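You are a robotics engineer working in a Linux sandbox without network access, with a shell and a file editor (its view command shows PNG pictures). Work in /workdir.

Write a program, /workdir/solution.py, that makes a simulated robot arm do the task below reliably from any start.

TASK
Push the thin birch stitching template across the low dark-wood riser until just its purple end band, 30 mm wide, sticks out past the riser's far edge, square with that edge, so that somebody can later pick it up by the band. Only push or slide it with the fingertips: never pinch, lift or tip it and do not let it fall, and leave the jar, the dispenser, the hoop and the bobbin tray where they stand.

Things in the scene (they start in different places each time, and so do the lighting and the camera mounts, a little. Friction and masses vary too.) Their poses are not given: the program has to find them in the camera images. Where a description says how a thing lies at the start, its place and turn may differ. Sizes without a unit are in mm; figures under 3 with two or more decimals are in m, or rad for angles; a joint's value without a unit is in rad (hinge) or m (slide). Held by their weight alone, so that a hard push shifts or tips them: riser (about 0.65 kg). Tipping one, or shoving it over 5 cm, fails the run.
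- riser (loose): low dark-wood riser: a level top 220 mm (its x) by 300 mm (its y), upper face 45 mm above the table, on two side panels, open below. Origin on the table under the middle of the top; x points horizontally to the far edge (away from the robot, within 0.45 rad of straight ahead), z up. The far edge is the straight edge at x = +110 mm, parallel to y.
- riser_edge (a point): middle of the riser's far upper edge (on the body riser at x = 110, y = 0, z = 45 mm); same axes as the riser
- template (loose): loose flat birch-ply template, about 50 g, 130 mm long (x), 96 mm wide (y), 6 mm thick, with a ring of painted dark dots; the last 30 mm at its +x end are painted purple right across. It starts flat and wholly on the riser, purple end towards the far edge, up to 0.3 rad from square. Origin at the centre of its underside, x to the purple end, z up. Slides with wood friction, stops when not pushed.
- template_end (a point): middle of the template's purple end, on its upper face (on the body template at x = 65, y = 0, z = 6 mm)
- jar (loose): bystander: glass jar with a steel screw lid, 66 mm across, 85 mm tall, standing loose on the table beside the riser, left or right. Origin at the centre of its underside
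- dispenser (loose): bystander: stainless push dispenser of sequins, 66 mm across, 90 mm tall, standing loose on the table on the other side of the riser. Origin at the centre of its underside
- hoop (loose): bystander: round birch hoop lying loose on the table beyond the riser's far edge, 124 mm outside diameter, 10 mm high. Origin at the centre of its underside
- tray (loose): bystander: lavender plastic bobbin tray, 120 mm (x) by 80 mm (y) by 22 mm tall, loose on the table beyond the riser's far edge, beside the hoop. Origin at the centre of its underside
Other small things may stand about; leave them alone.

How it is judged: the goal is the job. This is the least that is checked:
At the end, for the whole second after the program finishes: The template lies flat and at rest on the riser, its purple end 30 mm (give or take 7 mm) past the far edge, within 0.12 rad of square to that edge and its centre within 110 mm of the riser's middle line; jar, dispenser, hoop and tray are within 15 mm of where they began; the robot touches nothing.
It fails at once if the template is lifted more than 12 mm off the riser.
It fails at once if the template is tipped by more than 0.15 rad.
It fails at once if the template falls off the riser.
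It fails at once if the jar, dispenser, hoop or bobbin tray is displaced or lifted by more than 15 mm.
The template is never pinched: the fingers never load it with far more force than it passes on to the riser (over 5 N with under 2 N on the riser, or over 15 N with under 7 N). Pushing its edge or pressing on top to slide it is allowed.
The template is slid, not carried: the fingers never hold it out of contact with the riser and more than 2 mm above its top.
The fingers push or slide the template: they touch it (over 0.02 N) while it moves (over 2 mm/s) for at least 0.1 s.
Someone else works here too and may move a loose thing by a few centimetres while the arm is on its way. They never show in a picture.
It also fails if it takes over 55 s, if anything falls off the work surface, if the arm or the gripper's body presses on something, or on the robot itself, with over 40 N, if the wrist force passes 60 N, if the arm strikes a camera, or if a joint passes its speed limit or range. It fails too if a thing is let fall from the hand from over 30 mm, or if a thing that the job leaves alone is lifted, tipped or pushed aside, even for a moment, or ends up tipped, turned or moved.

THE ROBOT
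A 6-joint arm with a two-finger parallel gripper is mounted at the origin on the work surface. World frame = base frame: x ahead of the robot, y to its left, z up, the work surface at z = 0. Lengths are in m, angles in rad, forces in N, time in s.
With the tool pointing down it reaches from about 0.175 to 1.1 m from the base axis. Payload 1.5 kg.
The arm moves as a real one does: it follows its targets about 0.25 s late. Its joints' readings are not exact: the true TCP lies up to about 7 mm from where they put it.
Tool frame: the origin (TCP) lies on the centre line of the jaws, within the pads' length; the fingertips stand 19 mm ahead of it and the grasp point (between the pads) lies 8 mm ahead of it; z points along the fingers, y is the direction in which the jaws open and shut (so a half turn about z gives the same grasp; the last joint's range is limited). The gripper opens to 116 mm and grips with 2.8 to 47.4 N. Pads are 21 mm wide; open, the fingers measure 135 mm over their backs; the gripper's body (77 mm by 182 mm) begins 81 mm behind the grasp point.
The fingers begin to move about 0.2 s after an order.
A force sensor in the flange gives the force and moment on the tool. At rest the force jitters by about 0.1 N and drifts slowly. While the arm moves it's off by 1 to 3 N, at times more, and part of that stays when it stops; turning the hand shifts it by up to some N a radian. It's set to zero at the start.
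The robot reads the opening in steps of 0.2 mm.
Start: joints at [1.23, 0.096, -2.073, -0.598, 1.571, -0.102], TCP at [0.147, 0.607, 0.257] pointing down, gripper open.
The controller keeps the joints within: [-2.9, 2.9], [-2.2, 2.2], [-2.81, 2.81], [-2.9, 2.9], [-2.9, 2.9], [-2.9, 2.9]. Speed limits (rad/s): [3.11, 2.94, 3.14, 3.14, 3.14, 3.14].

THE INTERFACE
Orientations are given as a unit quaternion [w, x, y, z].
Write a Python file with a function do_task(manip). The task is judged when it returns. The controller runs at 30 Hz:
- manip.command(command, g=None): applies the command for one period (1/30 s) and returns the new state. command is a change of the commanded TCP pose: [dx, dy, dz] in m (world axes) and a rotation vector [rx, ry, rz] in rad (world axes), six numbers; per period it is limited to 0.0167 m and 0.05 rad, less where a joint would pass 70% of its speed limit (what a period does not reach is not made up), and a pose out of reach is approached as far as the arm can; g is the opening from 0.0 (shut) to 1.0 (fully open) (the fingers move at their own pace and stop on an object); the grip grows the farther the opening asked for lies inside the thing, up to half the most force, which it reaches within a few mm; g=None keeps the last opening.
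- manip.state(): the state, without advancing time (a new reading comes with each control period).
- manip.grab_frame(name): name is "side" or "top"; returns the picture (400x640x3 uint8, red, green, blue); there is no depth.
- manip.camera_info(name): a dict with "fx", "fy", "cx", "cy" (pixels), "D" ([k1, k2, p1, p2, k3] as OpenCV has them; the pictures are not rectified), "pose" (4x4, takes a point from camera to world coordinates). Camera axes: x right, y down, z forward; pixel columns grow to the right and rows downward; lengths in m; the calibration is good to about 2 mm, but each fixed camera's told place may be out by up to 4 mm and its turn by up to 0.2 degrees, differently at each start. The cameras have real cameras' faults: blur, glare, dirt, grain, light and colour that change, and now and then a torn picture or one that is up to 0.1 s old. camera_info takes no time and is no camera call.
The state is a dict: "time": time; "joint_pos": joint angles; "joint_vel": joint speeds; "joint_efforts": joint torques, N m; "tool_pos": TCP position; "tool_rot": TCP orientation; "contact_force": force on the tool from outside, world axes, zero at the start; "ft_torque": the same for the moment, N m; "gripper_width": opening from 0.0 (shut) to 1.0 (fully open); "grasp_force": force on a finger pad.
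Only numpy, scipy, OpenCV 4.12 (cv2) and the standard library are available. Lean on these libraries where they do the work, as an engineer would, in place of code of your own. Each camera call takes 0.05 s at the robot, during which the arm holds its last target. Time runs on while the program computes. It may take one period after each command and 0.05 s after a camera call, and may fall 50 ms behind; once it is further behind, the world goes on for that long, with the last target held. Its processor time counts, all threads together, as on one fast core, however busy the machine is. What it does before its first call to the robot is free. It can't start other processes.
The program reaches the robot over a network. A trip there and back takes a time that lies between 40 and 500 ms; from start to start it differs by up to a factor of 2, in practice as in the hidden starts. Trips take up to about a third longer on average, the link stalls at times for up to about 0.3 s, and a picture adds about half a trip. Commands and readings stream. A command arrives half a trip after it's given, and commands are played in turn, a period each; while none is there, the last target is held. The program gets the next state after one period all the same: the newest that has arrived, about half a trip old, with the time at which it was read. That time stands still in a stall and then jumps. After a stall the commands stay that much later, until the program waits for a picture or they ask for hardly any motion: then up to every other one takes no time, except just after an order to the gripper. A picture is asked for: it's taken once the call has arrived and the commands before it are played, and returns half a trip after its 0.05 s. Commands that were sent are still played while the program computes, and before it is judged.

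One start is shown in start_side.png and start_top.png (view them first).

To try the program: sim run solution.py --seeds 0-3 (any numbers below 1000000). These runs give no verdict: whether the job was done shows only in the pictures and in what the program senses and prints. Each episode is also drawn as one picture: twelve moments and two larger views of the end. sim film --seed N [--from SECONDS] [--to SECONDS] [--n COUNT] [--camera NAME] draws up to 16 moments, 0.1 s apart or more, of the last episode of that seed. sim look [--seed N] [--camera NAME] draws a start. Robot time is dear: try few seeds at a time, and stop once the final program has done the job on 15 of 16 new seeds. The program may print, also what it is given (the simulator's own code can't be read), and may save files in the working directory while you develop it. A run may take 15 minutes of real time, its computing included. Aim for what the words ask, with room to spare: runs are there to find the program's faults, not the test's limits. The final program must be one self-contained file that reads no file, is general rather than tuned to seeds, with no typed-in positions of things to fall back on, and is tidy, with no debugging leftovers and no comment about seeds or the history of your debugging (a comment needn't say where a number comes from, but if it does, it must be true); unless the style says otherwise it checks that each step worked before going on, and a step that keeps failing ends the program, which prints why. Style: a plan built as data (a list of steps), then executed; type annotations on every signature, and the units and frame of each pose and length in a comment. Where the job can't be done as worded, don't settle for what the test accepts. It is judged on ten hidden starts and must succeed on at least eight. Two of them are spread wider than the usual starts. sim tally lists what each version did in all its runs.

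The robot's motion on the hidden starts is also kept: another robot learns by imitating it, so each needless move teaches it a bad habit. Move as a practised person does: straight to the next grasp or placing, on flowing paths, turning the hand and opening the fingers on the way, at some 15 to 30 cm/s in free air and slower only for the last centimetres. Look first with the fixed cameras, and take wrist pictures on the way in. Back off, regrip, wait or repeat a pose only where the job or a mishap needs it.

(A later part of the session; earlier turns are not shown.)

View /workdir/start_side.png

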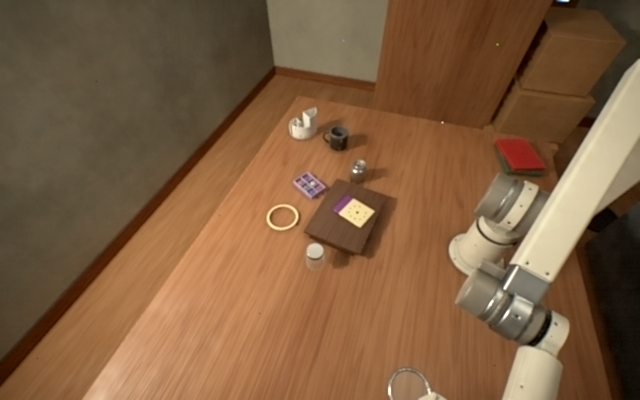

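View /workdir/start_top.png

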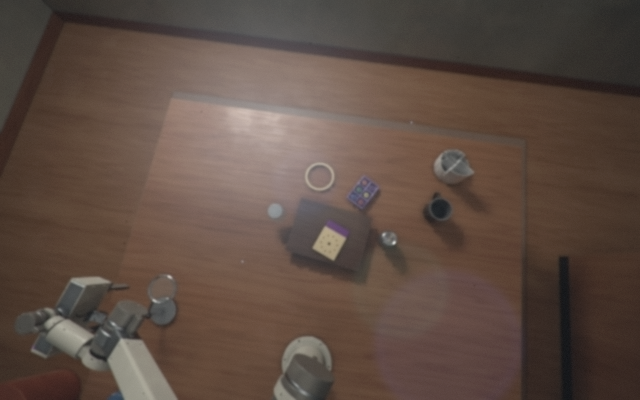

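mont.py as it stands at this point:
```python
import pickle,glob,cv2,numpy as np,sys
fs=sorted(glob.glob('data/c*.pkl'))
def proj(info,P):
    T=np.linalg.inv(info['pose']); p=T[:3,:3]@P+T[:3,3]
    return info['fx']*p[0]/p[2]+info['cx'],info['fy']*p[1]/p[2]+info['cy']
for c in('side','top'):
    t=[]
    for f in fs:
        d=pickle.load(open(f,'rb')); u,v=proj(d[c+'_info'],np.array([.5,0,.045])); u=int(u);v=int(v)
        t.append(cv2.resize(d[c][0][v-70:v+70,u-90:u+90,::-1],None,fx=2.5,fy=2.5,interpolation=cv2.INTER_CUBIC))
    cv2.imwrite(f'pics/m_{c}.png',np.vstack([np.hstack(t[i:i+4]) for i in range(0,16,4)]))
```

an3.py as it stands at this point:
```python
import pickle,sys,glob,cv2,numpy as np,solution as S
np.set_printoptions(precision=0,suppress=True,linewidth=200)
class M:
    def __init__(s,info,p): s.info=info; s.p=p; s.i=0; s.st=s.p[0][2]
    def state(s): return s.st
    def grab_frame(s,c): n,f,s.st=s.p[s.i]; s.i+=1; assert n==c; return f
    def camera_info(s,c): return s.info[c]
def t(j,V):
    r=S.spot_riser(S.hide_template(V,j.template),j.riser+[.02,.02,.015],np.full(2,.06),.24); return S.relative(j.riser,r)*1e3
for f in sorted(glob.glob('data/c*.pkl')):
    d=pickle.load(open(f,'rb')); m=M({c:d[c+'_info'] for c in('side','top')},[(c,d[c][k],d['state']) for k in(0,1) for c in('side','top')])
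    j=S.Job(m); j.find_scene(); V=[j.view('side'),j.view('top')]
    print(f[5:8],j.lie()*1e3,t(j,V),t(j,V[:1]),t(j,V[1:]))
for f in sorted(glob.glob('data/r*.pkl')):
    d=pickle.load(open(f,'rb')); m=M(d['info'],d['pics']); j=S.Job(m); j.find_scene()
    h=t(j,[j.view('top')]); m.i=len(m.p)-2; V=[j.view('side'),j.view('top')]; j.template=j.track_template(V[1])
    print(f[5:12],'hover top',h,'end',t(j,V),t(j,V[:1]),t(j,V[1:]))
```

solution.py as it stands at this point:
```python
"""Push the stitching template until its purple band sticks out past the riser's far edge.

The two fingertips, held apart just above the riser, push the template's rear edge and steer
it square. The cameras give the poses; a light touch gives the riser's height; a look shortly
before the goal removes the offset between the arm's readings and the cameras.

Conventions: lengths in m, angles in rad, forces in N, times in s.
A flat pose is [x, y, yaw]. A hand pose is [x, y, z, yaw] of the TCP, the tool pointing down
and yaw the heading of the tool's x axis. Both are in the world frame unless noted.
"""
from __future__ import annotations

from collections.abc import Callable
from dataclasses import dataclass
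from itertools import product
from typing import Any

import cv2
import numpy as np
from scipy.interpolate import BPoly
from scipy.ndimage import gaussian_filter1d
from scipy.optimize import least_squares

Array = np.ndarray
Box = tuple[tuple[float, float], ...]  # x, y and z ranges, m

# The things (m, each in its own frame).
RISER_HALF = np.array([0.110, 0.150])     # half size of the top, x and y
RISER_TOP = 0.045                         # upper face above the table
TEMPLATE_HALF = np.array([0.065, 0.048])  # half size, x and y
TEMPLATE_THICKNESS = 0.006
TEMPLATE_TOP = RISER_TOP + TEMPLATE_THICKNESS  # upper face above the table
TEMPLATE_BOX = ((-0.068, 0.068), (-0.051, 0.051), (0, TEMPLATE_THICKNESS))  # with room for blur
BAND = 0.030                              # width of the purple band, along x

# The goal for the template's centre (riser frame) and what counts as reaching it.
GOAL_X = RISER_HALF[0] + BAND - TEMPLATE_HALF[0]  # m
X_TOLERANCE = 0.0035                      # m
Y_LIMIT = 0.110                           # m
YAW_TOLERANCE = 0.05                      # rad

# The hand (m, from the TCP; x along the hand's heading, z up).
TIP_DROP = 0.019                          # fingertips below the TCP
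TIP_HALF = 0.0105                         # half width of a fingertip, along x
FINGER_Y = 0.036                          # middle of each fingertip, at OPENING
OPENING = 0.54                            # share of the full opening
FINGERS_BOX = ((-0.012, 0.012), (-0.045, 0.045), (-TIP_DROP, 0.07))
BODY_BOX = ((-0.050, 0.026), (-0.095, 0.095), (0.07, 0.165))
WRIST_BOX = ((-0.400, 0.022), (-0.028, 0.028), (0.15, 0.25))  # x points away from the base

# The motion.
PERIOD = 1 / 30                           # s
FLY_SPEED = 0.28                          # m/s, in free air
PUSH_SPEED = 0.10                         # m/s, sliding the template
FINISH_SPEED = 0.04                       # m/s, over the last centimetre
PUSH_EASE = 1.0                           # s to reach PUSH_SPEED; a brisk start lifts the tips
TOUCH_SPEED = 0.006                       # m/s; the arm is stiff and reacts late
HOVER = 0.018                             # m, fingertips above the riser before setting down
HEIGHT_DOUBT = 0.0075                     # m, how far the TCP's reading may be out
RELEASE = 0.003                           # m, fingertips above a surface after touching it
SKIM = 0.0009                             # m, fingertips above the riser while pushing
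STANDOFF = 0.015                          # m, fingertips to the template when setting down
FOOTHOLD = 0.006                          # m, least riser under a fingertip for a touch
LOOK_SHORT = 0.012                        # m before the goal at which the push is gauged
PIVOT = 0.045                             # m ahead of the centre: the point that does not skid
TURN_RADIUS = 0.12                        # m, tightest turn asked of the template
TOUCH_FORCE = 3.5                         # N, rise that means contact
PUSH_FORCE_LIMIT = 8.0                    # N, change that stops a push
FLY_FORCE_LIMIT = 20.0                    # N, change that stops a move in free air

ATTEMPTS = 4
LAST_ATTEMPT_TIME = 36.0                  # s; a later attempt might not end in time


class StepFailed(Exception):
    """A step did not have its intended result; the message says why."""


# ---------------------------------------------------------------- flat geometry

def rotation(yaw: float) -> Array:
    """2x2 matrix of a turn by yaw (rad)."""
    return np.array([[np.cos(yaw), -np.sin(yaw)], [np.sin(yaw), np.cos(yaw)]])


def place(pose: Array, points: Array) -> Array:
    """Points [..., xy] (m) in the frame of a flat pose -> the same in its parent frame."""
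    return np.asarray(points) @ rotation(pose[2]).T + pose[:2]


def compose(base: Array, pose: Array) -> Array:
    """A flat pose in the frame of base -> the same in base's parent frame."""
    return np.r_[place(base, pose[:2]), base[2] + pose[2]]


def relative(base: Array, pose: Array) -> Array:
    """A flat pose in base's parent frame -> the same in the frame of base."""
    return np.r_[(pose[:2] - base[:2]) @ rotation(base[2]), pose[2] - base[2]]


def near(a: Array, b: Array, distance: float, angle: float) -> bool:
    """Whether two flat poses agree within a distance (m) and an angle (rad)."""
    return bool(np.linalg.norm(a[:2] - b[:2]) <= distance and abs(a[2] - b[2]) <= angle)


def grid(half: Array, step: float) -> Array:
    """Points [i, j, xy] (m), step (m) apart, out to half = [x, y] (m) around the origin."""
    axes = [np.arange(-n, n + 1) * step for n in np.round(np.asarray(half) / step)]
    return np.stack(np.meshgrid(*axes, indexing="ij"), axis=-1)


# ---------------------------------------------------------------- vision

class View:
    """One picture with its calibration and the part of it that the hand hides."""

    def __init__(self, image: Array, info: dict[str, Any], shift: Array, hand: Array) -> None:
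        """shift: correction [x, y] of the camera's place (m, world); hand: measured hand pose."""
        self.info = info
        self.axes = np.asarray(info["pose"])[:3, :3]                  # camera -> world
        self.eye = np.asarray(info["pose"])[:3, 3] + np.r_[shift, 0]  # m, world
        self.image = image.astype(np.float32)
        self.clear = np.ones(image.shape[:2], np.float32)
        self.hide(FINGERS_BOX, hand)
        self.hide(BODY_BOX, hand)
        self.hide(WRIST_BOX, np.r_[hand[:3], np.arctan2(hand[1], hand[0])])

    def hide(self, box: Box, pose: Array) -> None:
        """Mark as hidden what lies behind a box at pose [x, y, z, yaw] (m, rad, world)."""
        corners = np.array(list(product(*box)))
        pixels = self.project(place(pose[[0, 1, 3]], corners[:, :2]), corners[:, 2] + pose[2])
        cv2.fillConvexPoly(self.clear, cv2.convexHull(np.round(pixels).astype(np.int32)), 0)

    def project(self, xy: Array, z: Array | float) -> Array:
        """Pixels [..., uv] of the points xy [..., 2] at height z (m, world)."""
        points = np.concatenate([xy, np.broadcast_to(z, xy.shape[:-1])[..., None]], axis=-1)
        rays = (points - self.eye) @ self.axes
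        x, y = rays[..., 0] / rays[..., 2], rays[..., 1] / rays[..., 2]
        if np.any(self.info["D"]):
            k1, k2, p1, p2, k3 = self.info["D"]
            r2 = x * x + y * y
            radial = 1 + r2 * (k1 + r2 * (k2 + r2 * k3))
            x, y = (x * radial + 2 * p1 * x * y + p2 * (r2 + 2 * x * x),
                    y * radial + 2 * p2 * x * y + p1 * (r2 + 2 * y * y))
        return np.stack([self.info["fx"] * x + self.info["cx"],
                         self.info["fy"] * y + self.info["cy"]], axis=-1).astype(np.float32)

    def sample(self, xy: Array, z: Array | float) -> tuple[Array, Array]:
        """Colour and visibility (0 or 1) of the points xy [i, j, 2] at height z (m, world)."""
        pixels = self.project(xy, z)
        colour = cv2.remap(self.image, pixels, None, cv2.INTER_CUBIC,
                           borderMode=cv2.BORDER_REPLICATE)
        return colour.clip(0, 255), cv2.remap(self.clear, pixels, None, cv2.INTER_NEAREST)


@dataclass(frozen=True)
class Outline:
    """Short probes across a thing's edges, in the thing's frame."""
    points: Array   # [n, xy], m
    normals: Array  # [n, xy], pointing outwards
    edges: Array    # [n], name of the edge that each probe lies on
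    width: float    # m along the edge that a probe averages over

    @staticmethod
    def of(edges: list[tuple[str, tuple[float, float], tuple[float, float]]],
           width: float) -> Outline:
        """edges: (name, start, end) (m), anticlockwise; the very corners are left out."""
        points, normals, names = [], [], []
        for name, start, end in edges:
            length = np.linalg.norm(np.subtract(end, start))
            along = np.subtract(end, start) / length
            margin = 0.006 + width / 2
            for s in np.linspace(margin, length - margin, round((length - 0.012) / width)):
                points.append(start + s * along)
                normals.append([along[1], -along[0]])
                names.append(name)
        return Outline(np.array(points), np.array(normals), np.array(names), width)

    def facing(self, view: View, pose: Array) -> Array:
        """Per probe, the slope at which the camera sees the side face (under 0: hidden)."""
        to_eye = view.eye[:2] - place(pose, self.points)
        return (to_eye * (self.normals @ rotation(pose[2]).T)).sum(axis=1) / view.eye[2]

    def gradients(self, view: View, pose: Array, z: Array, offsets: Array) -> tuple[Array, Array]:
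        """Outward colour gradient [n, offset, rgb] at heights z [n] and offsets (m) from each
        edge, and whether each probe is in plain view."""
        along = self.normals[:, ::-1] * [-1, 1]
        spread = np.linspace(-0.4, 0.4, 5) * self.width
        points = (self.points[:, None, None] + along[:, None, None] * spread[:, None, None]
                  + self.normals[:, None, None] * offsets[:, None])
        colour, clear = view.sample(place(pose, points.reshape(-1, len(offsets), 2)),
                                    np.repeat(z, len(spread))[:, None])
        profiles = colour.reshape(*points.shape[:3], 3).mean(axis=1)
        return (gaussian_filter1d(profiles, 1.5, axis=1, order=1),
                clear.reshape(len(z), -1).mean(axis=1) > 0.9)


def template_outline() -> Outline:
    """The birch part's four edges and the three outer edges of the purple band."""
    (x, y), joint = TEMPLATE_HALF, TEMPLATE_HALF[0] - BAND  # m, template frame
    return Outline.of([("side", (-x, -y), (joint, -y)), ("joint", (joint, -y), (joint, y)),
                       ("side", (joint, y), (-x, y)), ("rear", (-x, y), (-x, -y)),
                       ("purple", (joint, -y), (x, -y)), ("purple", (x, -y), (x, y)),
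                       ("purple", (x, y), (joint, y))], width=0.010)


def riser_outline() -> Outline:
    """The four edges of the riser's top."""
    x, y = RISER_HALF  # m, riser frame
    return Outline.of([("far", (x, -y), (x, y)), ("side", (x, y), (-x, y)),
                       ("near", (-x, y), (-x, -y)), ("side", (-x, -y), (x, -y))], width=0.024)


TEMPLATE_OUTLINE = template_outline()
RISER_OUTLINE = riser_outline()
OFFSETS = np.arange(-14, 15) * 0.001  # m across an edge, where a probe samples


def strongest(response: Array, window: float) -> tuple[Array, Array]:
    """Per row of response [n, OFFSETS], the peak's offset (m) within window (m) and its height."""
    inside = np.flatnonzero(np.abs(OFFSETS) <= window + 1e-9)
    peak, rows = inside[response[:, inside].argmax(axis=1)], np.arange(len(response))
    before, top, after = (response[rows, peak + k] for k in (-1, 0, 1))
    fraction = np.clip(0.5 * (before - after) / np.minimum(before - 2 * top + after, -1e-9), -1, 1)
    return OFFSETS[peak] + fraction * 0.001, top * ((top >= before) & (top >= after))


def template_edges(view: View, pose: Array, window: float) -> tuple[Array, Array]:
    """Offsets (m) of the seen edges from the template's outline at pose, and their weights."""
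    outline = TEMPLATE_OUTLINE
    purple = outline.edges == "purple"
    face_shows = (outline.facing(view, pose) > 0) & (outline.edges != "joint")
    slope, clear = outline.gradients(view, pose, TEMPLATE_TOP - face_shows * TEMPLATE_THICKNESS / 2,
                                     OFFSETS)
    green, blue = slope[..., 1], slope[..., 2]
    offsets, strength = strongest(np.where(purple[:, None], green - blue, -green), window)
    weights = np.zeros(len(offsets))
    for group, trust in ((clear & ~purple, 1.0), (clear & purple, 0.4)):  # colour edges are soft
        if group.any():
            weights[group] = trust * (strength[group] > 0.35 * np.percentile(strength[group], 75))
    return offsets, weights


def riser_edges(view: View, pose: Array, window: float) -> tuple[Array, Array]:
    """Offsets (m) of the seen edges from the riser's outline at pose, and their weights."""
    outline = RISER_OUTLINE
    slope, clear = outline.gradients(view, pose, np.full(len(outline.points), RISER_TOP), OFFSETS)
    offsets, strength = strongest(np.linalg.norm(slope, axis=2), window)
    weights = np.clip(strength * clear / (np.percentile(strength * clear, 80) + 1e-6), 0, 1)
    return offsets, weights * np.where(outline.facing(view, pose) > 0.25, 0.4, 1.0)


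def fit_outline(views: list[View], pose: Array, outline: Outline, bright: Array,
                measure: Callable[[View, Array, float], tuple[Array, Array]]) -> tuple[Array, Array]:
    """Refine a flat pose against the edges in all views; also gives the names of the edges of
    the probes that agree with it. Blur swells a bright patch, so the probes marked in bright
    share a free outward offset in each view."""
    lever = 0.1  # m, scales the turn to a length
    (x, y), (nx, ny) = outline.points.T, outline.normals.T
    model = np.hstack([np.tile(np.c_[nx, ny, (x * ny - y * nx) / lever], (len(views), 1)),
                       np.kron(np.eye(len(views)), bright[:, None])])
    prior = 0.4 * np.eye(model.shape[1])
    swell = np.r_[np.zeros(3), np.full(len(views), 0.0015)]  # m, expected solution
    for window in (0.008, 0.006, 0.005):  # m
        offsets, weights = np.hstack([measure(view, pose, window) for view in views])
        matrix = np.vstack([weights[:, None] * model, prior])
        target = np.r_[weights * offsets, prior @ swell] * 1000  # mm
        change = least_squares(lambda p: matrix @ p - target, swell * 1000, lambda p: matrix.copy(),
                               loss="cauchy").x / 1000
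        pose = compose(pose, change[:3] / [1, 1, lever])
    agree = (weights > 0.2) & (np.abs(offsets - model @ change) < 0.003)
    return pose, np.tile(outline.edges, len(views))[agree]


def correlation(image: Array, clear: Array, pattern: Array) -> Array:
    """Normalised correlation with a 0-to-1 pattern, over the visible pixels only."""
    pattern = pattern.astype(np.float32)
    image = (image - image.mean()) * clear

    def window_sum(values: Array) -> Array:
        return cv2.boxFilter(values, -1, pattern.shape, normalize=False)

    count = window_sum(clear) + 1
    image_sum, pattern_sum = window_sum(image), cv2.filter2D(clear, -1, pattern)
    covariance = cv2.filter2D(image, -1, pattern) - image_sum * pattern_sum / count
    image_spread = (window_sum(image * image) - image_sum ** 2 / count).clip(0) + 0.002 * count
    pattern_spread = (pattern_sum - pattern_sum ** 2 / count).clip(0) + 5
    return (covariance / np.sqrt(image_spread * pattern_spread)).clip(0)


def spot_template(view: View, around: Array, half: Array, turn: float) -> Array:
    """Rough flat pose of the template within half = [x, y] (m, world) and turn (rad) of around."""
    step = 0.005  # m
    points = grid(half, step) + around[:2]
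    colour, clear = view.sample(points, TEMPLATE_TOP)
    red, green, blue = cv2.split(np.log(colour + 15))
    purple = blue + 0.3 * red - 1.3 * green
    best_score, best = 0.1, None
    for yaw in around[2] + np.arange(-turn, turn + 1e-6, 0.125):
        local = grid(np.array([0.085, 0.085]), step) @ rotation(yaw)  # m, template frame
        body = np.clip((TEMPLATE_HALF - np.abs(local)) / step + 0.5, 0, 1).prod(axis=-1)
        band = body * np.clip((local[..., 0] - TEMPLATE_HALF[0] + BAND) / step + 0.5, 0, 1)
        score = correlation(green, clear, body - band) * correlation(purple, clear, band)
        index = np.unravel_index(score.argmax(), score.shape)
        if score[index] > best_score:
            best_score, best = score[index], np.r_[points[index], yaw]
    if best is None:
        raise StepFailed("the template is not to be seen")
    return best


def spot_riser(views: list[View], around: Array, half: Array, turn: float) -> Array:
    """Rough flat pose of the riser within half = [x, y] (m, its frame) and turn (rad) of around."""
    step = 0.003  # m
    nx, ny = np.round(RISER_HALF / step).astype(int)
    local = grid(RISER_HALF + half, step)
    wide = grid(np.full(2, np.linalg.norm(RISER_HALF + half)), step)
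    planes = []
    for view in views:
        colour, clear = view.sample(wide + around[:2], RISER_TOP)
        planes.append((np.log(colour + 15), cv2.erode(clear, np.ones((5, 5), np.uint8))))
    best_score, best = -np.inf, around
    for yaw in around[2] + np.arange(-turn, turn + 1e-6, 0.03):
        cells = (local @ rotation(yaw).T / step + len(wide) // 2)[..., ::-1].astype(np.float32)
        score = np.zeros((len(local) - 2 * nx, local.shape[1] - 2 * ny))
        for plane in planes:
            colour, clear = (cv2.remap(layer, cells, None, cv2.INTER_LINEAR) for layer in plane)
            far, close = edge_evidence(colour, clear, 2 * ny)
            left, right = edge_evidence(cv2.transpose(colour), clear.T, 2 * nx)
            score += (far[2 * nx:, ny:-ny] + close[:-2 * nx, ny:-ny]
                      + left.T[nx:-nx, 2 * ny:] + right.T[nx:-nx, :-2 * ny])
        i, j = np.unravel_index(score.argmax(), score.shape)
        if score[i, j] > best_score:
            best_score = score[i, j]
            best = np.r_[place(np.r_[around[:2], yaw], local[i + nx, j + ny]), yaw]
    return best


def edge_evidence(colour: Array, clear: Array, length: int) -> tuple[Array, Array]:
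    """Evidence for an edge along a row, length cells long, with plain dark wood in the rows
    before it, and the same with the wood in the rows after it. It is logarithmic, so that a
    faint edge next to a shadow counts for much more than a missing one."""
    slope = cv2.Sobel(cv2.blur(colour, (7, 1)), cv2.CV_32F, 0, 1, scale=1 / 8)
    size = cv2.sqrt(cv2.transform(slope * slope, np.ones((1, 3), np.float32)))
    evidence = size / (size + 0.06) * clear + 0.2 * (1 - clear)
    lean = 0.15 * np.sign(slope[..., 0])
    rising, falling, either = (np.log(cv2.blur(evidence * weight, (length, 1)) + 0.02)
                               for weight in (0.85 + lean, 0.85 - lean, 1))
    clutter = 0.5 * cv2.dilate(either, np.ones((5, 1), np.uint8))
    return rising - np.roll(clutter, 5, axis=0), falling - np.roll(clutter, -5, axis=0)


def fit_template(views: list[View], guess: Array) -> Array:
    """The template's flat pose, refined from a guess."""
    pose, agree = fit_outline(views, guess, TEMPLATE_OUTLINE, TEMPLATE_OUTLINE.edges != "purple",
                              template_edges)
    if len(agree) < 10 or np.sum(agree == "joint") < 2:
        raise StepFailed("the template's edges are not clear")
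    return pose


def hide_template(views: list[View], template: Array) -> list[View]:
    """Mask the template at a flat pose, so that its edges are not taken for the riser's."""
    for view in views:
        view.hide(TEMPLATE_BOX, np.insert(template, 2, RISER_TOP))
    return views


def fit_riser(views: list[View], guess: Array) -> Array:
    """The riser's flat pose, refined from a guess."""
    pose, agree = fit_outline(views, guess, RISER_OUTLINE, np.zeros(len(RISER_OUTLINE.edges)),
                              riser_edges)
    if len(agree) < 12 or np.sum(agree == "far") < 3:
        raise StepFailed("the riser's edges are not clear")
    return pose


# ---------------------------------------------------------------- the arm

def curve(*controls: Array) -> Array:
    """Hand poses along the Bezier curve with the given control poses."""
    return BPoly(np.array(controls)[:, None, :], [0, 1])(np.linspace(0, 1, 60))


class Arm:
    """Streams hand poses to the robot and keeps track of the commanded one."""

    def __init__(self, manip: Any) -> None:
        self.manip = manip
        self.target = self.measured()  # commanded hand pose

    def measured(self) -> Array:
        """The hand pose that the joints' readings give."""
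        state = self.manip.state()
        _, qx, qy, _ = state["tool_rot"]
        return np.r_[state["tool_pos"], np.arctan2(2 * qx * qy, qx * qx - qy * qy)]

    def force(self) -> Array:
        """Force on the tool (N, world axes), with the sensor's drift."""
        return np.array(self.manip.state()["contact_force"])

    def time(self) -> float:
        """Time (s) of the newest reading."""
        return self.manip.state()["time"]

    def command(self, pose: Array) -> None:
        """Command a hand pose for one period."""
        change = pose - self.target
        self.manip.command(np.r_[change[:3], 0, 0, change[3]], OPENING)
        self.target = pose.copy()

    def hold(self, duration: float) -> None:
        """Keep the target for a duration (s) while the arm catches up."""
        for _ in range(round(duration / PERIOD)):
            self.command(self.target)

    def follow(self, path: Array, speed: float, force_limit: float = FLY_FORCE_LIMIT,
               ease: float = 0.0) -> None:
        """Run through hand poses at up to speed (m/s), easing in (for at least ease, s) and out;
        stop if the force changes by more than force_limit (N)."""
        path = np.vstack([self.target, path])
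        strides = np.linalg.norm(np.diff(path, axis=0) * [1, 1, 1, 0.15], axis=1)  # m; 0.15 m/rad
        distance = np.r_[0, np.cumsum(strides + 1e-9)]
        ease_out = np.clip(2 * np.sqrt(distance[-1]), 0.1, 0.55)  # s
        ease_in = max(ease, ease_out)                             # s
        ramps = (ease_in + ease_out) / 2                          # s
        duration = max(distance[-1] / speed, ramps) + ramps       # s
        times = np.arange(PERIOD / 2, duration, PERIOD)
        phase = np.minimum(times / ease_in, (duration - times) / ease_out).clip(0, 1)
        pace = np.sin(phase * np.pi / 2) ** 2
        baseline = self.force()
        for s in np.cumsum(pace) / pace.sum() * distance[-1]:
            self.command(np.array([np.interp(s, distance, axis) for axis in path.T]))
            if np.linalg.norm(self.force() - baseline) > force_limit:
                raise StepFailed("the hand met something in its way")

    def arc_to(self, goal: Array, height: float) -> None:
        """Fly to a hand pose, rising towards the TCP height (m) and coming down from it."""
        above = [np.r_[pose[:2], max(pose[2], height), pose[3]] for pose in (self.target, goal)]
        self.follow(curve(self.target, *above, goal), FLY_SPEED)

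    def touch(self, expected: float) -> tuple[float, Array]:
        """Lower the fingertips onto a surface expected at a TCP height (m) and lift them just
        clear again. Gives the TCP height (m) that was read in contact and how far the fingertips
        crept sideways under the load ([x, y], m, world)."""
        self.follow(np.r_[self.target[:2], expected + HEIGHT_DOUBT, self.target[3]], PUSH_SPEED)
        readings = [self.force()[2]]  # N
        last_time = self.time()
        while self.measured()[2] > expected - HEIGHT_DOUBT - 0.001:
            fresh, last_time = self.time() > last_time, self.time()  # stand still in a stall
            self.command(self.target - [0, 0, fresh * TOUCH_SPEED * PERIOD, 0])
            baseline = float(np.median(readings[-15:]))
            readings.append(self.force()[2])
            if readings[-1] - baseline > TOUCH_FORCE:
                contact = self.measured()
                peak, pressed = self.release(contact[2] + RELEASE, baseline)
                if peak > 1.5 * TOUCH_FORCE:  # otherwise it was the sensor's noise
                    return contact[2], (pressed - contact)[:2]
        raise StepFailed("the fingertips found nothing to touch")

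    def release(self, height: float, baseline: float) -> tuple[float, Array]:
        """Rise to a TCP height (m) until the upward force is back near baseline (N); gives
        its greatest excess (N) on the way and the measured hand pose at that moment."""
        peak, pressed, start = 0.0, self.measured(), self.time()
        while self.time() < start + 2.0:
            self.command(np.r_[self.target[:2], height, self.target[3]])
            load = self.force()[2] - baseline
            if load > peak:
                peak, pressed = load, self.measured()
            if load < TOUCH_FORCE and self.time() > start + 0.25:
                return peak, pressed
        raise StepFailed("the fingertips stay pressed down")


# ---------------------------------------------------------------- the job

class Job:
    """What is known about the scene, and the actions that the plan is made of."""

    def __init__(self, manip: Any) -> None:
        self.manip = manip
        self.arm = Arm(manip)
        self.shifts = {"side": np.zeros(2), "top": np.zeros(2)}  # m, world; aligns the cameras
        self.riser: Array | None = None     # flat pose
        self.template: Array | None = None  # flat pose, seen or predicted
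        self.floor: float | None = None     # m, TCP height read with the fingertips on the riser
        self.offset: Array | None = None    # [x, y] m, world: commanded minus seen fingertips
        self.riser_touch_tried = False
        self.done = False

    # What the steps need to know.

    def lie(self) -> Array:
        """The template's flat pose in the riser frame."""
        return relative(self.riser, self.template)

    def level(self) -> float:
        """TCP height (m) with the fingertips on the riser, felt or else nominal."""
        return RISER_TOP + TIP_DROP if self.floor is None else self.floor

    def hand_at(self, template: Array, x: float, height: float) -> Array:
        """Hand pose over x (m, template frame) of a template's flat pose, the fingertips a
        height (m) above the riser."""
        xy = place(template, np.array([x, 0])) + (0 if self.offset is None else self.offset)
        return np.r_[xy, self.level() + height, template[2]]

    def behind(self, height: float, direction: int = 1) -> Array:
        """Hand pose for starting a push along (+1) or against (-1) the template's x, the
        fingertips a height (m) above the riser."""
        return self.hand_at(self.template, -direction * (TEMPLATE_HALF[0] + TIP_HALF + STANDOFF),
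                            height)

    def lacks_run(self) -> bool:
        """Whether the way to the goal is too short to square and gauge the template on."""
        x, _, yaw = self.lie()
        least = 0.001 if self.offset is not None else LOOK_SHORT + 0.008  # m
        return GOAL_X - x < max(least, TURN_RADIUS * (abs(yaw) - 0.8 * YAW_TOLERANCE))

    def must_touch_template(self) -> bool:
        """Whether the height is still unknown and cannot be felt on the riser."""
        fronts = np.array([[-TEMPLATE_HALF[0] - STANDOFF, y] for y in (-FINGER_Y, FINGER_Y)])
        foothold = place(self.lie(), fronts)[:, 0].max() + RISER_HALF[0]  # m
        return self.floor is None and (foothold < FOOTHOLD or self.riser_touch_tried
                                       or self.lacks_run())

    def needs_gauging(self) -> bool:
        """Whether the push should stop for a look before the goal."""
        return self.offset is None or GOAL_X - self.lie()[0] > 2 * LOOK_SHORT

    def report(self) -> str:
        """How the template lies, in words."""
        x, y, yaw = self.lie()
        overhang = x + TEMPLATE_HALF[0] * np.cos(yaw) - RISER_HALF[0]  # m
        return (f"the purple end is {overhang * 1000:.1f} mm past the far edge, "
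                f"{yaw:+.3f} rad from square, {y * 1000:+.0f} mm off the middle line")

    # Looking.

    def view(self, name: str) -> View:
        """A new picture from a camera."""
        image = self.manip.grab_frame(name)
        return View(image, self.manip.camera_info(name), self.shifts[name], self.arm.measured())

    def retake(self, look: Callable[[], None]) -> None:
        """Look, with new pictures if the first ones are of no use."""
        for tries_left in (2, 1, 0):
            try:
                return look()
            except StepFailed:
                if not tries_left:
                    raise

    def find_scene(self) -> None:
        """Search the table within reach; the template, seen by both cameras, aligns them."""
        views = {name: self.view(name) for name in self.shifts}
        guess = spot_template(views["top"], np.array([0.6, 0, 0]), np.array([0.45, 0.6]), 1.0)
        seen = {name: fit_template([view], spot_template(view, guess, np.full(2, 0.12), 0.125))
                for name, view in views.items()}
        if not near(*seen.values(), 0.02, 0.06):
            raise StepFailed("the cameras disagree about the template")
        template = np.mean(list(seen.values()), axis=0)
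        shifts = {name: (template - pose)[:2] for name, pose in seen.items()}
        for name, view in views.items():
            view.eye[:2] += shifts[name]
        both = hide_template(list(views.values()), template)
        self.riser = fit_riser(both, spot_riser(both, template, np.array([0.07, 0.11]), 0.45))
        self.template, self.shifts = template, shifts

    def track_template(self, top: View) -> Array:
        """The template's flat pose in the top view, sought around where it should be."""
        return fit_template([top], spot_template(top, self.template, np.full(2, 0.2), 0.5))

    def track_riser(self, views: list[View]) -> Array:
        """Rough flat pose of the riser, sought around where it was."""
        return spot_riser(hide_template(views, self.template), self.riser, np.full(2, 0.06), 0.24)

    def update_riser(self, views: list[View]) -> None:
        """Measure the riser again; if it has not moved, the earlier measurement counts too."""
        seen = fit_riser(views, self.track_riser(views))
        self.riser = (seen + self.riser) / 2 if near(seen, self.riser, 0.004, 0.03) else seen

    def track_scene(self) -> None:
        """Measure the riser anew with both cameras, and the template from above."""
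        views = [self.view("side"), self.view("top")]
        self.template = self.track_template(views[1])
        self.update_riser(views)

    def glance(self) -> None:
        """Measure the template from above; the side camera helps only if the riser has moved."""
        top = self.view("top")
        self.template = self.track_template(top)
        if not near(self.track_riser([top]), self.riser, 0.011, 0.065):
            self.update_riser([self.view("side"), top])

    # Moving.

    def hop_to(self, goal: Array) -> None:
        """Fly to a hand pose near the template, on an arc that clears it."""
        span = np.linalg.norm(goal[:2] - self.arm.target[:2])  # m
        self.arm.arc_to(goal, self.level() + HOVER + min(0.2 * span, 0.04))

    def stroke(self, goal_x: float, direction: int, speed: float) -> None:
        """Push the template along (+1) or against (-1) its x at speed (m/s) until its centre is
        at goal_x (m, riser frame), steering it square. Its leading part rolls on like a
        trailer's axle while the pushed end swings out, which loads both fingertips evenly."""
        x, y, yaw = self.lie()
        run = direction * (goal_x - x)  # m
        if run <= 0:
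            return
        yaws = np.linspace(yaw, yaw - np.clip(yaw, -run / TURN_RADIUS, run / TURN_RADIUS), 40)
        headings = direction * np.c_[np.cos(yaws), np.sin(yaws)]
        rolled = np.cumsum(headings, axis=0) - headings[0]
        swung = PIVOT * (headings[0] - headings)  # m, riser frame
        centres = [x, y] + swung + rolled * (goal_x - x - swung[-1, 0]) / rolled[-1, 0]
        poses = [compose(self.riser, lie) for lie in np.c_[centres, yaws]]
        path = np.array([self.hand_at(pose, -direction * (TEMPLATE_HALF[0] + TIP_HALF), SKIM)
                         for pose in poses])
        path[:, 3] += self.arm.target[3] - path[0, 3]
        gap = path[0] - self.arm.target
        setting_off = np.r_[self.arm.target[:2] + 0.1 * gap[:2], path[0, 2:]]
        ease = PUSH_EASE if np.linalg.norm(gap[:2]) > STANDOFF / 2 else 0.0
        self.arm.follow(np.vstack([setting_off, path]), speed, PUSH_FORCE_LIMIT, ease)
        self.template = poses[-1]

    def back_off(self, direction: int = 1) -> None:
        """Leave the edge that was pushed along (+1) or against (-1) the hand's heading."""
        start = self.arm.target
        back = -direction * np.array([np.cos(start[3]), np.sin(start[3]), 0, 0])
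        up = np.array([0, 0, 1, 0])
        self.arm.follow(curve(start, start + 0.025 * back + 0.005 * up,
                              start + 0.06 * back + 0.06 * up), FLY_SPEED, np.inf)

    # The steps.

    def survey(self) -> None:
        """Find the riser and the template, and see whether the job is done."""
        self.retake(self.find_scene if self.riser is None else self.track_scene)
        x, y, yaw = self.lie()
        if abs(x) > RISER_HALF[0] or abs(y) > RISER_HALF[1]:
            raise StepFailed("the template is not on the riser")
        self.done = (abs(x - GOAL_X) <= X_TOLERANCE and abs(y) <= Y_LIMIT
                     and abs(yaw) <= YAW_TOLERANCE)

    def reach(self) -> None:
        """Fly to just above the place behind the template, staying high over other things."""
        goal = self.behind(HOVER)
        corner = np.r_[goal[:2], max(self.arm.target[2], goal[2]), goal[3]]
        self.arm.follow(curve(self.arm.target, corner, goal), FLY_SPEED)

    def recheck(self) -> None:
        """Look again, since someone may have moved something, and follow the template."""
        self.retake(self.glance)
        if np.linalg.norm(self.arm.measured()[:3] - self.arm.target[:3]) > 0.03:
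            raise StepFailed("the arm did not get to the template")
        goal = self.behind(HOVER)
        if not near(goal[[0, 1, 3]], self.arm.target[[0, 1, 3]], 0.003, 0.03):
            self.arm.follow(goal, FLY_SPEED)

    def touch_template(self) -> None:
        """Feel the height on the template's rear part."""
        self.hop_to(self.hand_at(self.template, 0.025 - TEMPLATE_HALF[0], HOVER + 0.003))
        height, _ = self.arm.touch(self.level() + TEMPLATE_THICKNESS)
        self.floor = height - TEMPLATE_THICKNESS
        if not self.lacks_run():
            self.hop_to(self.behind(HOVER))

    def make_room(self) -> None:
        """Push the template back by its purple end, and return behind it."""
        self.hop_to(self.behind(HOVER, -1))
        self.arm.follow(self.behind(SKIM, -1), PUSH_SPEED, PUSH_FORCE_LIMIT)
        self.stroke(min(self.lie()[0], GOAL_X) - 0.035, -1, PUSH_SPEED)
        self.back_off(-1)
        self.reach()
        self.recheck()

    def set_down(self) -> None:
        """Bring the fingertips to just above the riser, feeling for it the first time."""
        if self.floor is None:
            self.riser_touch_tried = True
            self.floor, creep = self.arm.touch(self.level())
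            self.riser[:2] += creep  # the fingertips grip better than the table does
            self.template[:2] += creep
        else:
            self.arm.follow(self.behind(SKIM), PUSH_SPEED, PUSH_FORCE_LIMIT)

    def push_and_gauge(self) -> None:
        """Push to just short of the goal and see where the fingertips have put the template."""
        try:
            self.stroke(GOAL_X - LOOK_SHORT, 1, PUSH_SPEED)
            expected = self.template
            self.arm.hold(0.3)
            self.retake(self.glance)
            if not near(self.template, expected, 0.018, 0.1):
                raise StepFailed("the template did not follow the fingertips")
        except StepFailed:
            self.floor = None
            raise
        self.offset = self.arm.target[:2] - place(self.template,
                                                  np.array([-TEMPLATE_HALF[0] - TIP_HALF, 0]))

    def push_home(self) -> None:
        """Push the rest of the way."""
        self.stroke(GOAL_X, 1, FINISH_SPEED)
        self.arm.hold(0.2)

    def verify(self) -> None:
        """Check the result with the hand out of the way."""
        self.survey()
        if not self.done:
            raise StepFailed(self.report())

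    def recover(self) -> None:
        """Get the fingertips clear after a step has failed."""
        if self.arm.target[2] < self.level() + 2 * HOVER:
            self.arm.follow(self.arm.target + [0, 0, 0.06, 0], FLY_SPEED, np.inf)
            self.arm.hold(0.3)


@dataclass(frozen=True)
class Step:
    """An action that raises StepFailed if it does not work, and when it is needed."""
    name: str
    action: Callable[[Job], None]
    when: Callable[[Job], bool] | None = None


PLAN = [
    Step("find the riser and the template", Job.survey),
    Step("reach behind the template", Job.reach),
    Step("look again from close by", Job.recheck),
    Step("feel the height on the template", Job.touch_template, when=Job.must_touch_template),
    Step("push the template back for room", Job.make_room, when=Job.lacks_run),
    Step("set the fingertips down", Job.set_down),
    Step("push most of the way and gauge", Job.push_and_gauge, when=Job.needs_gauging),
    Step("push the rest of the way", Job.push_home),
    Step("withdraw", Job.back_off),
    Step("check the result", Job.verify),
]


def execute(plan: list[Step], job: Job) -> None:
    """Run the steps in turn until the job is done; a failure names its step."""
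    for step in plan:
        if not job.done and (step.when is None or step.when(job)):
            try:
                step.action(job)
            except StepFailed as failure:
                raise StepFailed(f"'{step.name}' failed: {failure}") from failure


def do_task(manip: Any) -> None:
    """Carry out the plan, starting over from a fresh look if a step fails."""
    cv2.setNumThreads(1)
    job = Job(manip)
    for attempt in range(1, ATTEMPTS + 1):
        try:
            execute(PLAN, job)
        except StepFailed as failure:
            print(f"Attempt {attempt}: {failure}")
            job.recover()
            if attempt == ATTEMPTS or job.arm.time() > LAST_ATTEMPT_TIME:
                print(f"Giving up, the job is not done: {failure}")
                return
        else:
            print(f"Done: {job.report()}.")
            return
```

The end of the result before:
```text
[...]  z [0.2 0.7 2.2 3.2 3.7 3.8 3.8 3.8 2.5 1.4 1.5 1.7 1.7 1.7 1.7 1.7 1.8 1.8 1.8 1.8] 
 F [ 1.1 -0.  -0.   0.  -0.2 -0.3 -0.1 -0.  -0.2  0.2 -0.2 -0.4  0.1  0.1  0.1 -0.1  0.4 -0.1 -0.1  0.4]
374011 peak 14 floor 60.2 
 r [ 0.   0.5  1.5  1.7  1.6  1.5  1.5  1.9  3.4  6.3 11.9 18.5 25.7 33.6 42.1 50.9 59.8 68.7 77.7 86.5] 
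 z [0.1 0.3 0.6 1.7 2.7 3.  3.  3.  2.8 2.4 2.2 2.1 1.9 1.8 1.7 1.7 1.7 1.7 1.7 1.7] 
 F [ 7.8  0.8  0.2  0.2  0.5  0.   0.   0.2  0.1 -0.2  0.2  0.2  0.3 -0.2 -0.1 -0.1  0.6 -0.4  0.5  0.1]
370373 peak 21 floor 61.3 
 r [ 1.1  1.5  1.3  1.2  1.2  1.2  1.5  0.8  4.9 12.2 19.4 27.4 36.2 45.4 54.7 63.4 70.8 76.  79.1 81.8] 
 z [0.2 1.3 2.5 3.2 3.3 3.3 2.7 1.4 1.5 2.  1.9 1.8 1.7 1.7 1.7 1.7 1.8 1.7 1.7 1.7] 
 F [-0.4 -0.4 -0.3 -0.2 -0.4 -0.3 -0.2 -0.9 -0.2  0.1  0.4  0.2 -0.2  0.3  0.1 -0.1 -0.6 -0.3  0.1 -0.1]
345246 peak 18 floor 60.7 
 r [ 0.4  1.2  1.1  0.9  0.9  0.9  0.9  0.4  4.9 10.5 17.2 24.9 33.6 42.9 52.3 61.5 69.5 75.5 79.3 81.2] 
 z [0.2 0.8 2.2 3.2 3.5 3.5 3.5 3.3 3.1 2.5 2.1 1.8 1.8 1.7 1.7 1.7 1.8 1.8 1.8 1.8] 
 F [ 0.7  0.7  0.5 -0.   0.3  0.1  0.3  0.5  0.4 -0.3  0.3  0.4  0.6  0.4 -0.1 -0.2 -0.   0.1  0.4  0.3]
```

```bash
cd /workdir; python3 - <<'E'
s=open('solution.py').read()
def rep(a,b):
    global s
    assert s.count(a)==1,a
    s=s.replace(a,b)
rep("LOOK_SHORT = 0.012","LOOK_SHORT = 0.015")
rep("LAST_ATTEMPT_TIME = 36.0","LAST_ATTEMPT_TIME = 32.0")
rep("""("purple", (joint, -y), (x, -y)), ("purple", (x, -y), (x, y)),
                       ("purple", (x, y), (joint, y))]""","""("band", (joint, -y), (x, -y)), ("end", (x, -y), (x, y)),
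                       ("band", (x, y), (joint, y))]""")
rep("""RISER_OUTLINE = riser_outline()
""","""PURPLE = np.isin(TEMPLATE_OUTLINE.edges, ("band", "end"))  # probes on the band's outer edges
RISER_OUTLINE = riser_outline()
""")
rep("""    purple = outline.edges == "purple"
""","")
rep("np.where(purple[:, None]","np.where(PURPLE[:, None]")
rep("((clear & ~purple, 1.0), (clear & purple, 0.4))","((clear & ~PURPLE, 1.0), (clear & PURPLE, 0.4))")
rep("""TEMPLATE_OUTLINE, TEMPLATE_OUTLINE.edges != "purple",
                              template_edges)
    if len(agree) < 10 or np.sum(agree == "joint") < 2:""","""TEMPLATE_OUTLINE, ~PURPLE, template_edges)
    if len(agree) < 7 or np.isin(agree, ("joint", "end")).sum() < 3:""")
rep("""        try:
            self.stroke(GOAL_X - LOOK_SHORT, 1, PUSH_SPEED)
            expected = self.template
            self.arm.hold(0.3)
            self.retake(self.glance)
            if not near(self.template, expected, 0.018, 0.1):
                raise StepFailed("the template did not follow the fingertips")
        except StepFailed:
            self.floor = None
            raise
""","""        try:
            self.stroke(GOAL_X - LOOK_SHORT, 1, PUSH_SPEED)
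        except StepFailed:
            self.floor = None  # the fingertips may have been too low
            raise
        expected = self.template
        self.arm.hold(0.3)
        self.retake(self.glance)
        if relative(expected, self.template)[0] < -GAUGE_DOUBT:
            self.floor = None  # the fingertips may have passed over it
        if not near(self.template, expected, GAUGE_DOUBT, 0.1):
            raise StepFailed("the template did not follow the fingertips")
""")
rep("""PIVOT = ""","""GAUGE_DOUBT = 0.018                       # m, how far the arm and the cameras may disagree
PIVOT = """)
rep("""    def must_touch_template(""","""    def starts_behind(self) -> bool:
        \"\"\"Whether the next thing to do is at the template's rear end.\"\"\"
        return self.floor is None or not self.lacks_run()

    def must_touch_template(""")
rep("Job.reach),","Job.reach, when=Job.starts_behind),")
rep("Job.recheck),","Job.recheck, when=Job.starts_behind),")
open('solution.py','w').write(s)
E
cat > stress.py <<'E'
import pickle,glob,cv2,numpy as np,solution as S
np.set_printoptions(precision=0,suppress=True,linewidth=220)
rng=np.random.default_rng(0)
class M:
    def __init__(s,info,p): s.info=info; s.p=p; s.i=0; s.st=s.p[0][2]; s.f=lambda x:x
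    def state(s): return s.st
    def grab_frame(s,c): n,f,s.st=s.p[s.i]; s.i+=1; assert n==c; return np.clip(s.f(f.astype('f4')),0,255).astype('u1')
    def camera_info(s,c): return s.info[c]
F=[lambda x:x*.45+rng.normal(0,2.5,x.shape),lambda x:x*1.45,lambda x:x*.5+110+rng.normal(0,2,x.shape),lambda x:cv2.GaussianBlur(x,(0,0),1.1)+rng.normal(0,4,x.shape)]
for f in sorted(glob.glob('data/c*.pkl')):
    d=pickle.load(open(f,'rb')); m=M({c:d[c+'_info'] for c in('side','top')},[(c,d[c][0],d['state']) for c in('side','top')])
    j=S.Job(m); j.find_scene(); ref=j.lie(); o=[]
    for m.f in F:
        m.i=0; j=S.Job(m)
        try: j.find_scene(); o.append((j.lie()-ref)*1e3)
        except S.StepFailed as e: o.append(str(e))
    print(f[5:8],*o)
print('gauge picture with the hand shifted further over the band')
for f in sorted(glob.glob('data/r*.pkl')):
    d=pickle.load(open(f,'rb')); m=M(d['info'],d['pics']); j=S.Job(m); j.find_scene()
    i=[i for i,p in enumerate(m.p) if p[0]=='top' and p[2]['tool_pos'][2]<.07][0]
    m.i=i; v=j.view('top'); ref=j.template=j.track_template(v); h=j.arm.measured(); o=[]
    for sh in(.015,.03,.045):
        h2=h+sh*np.r_[np.cos(h[3]),np.sin(h[3]),0,0]; v=S.View(m.p[i][1],d['info']['top'],j.shifts['top'],h2); v.image[v.clear==0]=np.percentile(v.image,90)
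        try: o.append(S.relative(ref,j.track_template(v))*1e3)
        except S.StepFailed as e: o.append(str(e))
    print(f[5:12],'%.3f'%h[0],*o)
E
python3 stress.py
cat > fault.txt <<'E'

_once=set()
def _after(name,fn):
    global PLAN
    def mk(st):
        def a(job):
            st.action(job)
            if name not in _once: _once.add(name); fn(job); print('   >> fault after',name)
        return Step(st.name,a,st.when)
    PLAN=[mk(s) if s.name.startswith(name) else s for s in PLAN]
def _tpl(d):
    def f(j): j.template=compose(j.template,np.array(d))
    return f
def _both(j): j.template=j.template+[.025,-.025,.1]; j.riser=j.riser+[.025,-.025,.1]
def _off(dx):
    def f(j): e=rotation(j.template[2])@[dx,0]; j.offset=j.offset+e; j.template=j.template-np.r_[e,0]
    return f
def _tried(j): j.riser_touch_tried=True
E
t(){ cat solution.py wrap.txt fault.txt > dev.py; echo "$2" >> dev.py; echo "=== $2"; sim run dev.py --seeds $1 | grep -v drawn; }
t 16 "_after('find',_both); _after('push most',_tpl([-.009,0,0]))"
t 17 "_after('find',_tpl([-.02,.035,.15])); _after('look again',_tried); _after('push most',_tpl([.007,0,0]))"
t 18 "_after('look again',_tpl([.03,0,0]))"
t 19 "_after('look again',_tpl([0,.035,0]))"
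```

```text
c00 [ 1.  0. -1.] [ 0. -0. -2.] [-0.  0.  1.] [ -1.  -1. -25.]
c01 [ 0. -0. -8.] [ 0. -0. -3.] [  0.  -1. -12.] [ -1.  -1. -31.]
c02 [ 0.  1. -5.] [-0.  0.  0.] [-0.  0.  1.] [ 6. -7. 69.]
c03 [-0. -2.  6.] [ 0.  0. -1.] [-0. -0.  6.] [  1.  -2. -16.]
c04 [0. 0. 1.] [-0.  0.  1.] [-0.  1. -4.] [-0. -1. 11.]
c05 [  0.  -1. -10.] [ 0.  1. -6.] [ 0. -0.  2.] [  1.  -1. -14.]
c06 [-2.  1. -2.] [ 0.  0. -1.] [-0. -1.  8.] [ 1.  1. 14.]
c07 [-0. -0. -4.] [ 1.  0. -0.] [-0.  0.  3.] [0. 0. 8.]
c08 [ 0. -1.  6.] [-0.  0.  6.] [-0.  0.  3.] [-0.  1.  0.]
c09 [ 0. -0. -1.] [ 0.  0. -1.] [-0. -0. -2.] [-0.  1.  3.]
c10 [-0.  1. -5.] [ 0. -0.  1.] [-0. -0.  4.] [ 0. -0. -5.]
c11 [0. 1. 6.] [ 1. -1.  1.] [ 0.  2. -2.] [0. 1. 0.]
c12 [-1.  0. -3.] [ 0. -0. -1.] [-0.  0. 14.] [ 1. -1. 18.]
c13 [ 0. -0. -4.] [ 1. -0.  1.] [-0. -0. -4.] [-0. -1. -8.]
c14 [  0.  -0. -11.] [ 0.  0. -3.] [-0.  0.  7.] [ -0.   0. -10.]
c15 [ 1. -0. -6.] [0. 0. 0.] [ 0.  0. -4.] [ 0. -1. -4.]
gauge picture with the hand shifted further over the band
r338673 0.552 [ 1. -0. -3.] [ 1. -1.  4.] the template's edges are not clear
r339075 0.481 [ 0. -0.  1.] [ 0. -1.  9.] the template's edges are not clear
r341213 0.558 [ 0. -1. 11.] [ 1.  1. -1.] [ -75. -241.  371.]
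r345246 0.554 [ 1. -0. -8.] [  1.  -1. -11.] the template's edges are not clear
r346977 0.584 [ 0. -1. -0.] [ 0. -1.  4.] [  70.  107. -564.]
r348025 0.563 [-0. -0.  3.] the template's edges are not clear [-217.  -54.  135.]
r348588 0.565 [ -0.   2. -32.] [ -87. -238.  336.] the template's edges are not clear
r349806 0.532 [ 0. -0.  5.] [-0. -1. -0.] [-219.  152. -406.]
r354996 0.603 [-0.  0.  5.] the template is not to be seen the template's edges are not clear
r358458 0.547 [ -0.   1. -16.] [  0.   1. -22.] the template's edges are not clear
r362902 0.571 [-0. -0. -8.] [ 0. -1. 19.] the template is not to be seen
r369397 0.497 [ 1. -1.  2.] [ 2. -4. 42.] the template is not to be seen
r370373 0.473 [-0. -0.  4.] [ 0. -1.  5.] [ 0. -1. 15.]
r374011 0.586 [ 0. -1.  0.] [ 0. -1. 10.] [-175. -115.  112.]
r375652 0.585 [ 0. -1. 16.] [-114. -240.  321.] the template's edges are not clear
r377564 0.557 [ 1.  0. -2.] [  0.   3. -53.] the template's edges are not clear
=== _after('find',_both); _after('push most',_tpl([-.009,0,0]))
seed 16: ran (15.64 s, 0.47 s of it while the program computed)
  peaks (forces smoothed over 0.04 s; joint_speed as a share of its limit): {'wrist_N': 21.2, 'joint_speed': 0.25}
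  printed:
     0.68 find the riser [ -2.8 -33.8 205.5] riser [ 527.4   27.2 -134.4] floor None off None dz 192.7 pics 2
       >> fault after find
     5.58 look again fro [ -2.2 -33.6 199.7] riser [ 527.1   27.  -137.8] floor None off None dz 18.5 pics 4
     8.62 set the finger [ -2.2 -33.6 199.7] riser [ 528.1   26.9 -137.8] floor 61.1 off None dz 0.1 pics 4
    10.93 push most of t [ 62.1 -18.8  19.7] riser [ 528.1   26.9 -137.8] floor 61.1 off [-2.1  1.8] dz 1.7 pics 5
       >> fault after push most
    12.60 push the rest  [ 75.  -17.9   0. ] riser [ 528.1   26.9 -137.8] floor 61.1 off [-2.1  1.8] dz 2.2 pics 5
    14.28 check the resu [ 74.8 -18.6  -6. ] riser [ 528.7   26.8 -138.4] floor 61.1 off [-2.1  1.8] dz 60.9 pics 7
    Done: the purple end is 29.8 mm past the far edge, -0.006 rad from square, -19 mm off the middle line.
    id 349887
1 run
=== _after('find',_tpl([-.02,.035,.15])); _after('look again',_tried); _after('push most',_tpl([.007,0,0]))
seed 17: ran (34.13 s, 0.56 s of it while the program computed)
  peaks (forces smoothed over 0.04 s; joint_speed as a share of its limit): {'wrist_N': 19.36, 'joint_speed': 0.33}
  printed:
     0.85 find the riser [-18.   -7.8  72. ] riser [ 496.  -100.7 -122.6] floor None off None dz 192.7 pics 2
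       >> fault after find
     5.47 look again fro [-17.8  -7.9  72. ] riser [ 496.  -100.7 -122.6] floor None off None dz 17.2 pics 3
       >> fault after look again
    10.50 feel the heigh [-17.8  -7.9  72. ] riser [ 496.  -100.7 -122.6] floor 61.0 off None dz 24.7 pics 3
    11.03 set the finger [-17.8  -7.9  72. ] riser [ 496.  -100.7 -122.6] floor 61.0 off None dz 19.1 pics 3
    11.80 push most of t [-17.8  -7.9  72. ] riser [ 496.  -100.7 -122.6] floor None off None dz -2.9 pics 3
    Attempt 1: 'push most of the way and gauge' failed: the hand met something in its way
    13.84 find the riser [-6.4 -5.7 67.3] riser [ 497.1 -101.3 -119.4] floor None off None dz 58.6 pics 5
    15.22 look again fro [-6.5 -5.7 73.1] riser [ 497.1 -101.3 -119.4] floor None off None dz 20.0 pics 6
    20.32 feel the heigh [-6.5 -5.7 73.1] riser [ 497.1 -101.3 -119.4] floor 60.9 off None dz 24.6 pics 6
    20.86 set the finger [-6.5 -5.7 73.1] riser [ 497.1 -101.3 -119.4] floor 60.9 off None dz 19.2 pics 6
    21.62 push most of t [-6.5 -5.7 73.1] riser [ 497.1 -101.3 -119.4] floor None off None dz -2.9 pics 6
    Attempt 2: 'push most of the way and gauge' failed: the hand met something in its way
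    23.68 find the riser [ 1.8 -2.  67.7] riser [ 501.  -103.2 -114.9] floor None off None dz 58.5 pics 8
    24.95 look again fro [ 1.6 -2.2 74.7] riser [ 501.  -103.2 -114.9] floor None off None dz 20.6 pics 9
    30.05 feel the heigh [ 1.6 -2.2 74.7] riser [ 501.  -103.2 -114.9] floor 60.9 off None dz 24.6 pics 9
    30.58 set the finger [ 1.6 -2.2 74.7] riser [ 501.  -103.2 -114.9] floor 60.9 off None dz 19.3 pics 9
    31.36 push most of t [ 1.6 -2.2 74.7] riser [ 501.  -103.2 -114.9] floor None off None dz -3.0 pics 9
    Attempt 3: 'push most of the way and gauge' failed: the hand met something in its way
    Giving up, the job is not done: 'push most of the way and gauge' failed: the hand met something in its way
    id 378088
1 run
=== _after('look again',_tpl([.03,0,0]))
seed 18: ran (13.37 s, 0.33 s of it while the program computed)
  peaks (forces smoothed over 0.04 s; joint_speed as a share of its limit): {'wrist_N': 16.93, 'joint_speed': 0.21}
  printed:
     0.66 find the riser [10.6  5.8 48.8] riser [ 548.5   73.4 -376.3] floor None off None dz 192.7 pics 2
     4.24 look again fro [10.4  5.8 45.7] riser [ 548.5   73.4 -376.3] floor None off None dz 27.9 pics 3
       >> fault after look again
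     7.34 set the finger [40.4  7.1 45.7] riser [ 549.5   73.5 -376.3] floor 60.8 off None dz 0.2 pics 3
     9.48 push most of t [59.6 11.3  9.1] riser [ 549.5   73.5 -376.3] floor 60.8 off [ 0.4 -0.9] dz 1.7 pics 4
    10.32 push the rest  [75.  11.7  0. ] riser [ 549.5   73.5 -376.3] floor 60.8 off [ 0.4 -0.9] dz 1.7 pics 4
    12.00 check the resu [75.5 11.2  0.3] riser [ 549.7   73.9 -375.8] floor 60.8 off [ 0.4 -0.9] dz 61.0 pics 6
    Done: the purple end is 30.5 mm past the far edge, +0.000 rad from square, +11 mm off the middle line.
    id 358857
1 run
=== _after('look again',_tpl([0,.035,0]))
seed 19: ran (24.68 s, 0.38 s of it while the program computed)
  peaks (forces smoothed over 0.04 s; joint_speed as a share of its limit): {'wrist_N': 19.69, 'joint_speed': 0.23}
  printed:
     0.78 find the riser [-13.3  15.7  20.6] riser [ 552.3   -4.7 -392.1] floor None off None dz 192.7 pics 2
     4.32 look again fro [-13.3  15.7  22.3] riser [ 552.3   -4.7 -392.1] floor None off None dz 27.7 pics 3
       >> fault after look again
     7.48 set the finger [-14.1  50.7  22.3] riser [ 553.5   -4.8 -392.1] floor 60.9 off None dz 0.1 pics 3
    10.00 push most of t [  63.7   22.  -102. ] riser [ 553.5   -4.8 -392.1] floor 60.9 off None dz 1.7 pics 4
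    Attempt 1: 'push most of the way and gauge' failed: the template did not follow the fingertips
    11.94 find the riser [  64.4   22.1 -101.9] riser [ 553.9   -5.5 -389.1] floor 60.9 off None dz 61.6 pics 6
    18.28 push the templ [35.3 27.6  8.3] riser [ 553.9   -5.5 -389.1] floor 60.9 off None dz 19.8 pics 7
    18.82 set the finger [35.3 27.6  8.3] riser [ 553.9   -5.5 -389.1] floor 60.9 off None dz 14.6 pics 7
    20.82 push most of t [64.  28.8 10.2] riser [ 553.9   -5.5 -389.1] floor 60.9 off [-4.   0.1] dz 1.7 pics 8
    21.52 push the rest  [75.  29.3  0. ] riser [ 553.9   -5.5 -389.1] floor 60.9 off [-4.   0.1] dz 1.7 pics 8
    23.30 check the resu [75.1 29.2  3.3] riser [ 553.7   -5.3 -390.1] floor 60.9 off [-4.   0.1] dz 61.1 pics 10
    Done: the purple end is 30.1 mm past the far edge, +0.003 rad from square, +29 mm off the middle line.
    id 370942
1 run
```

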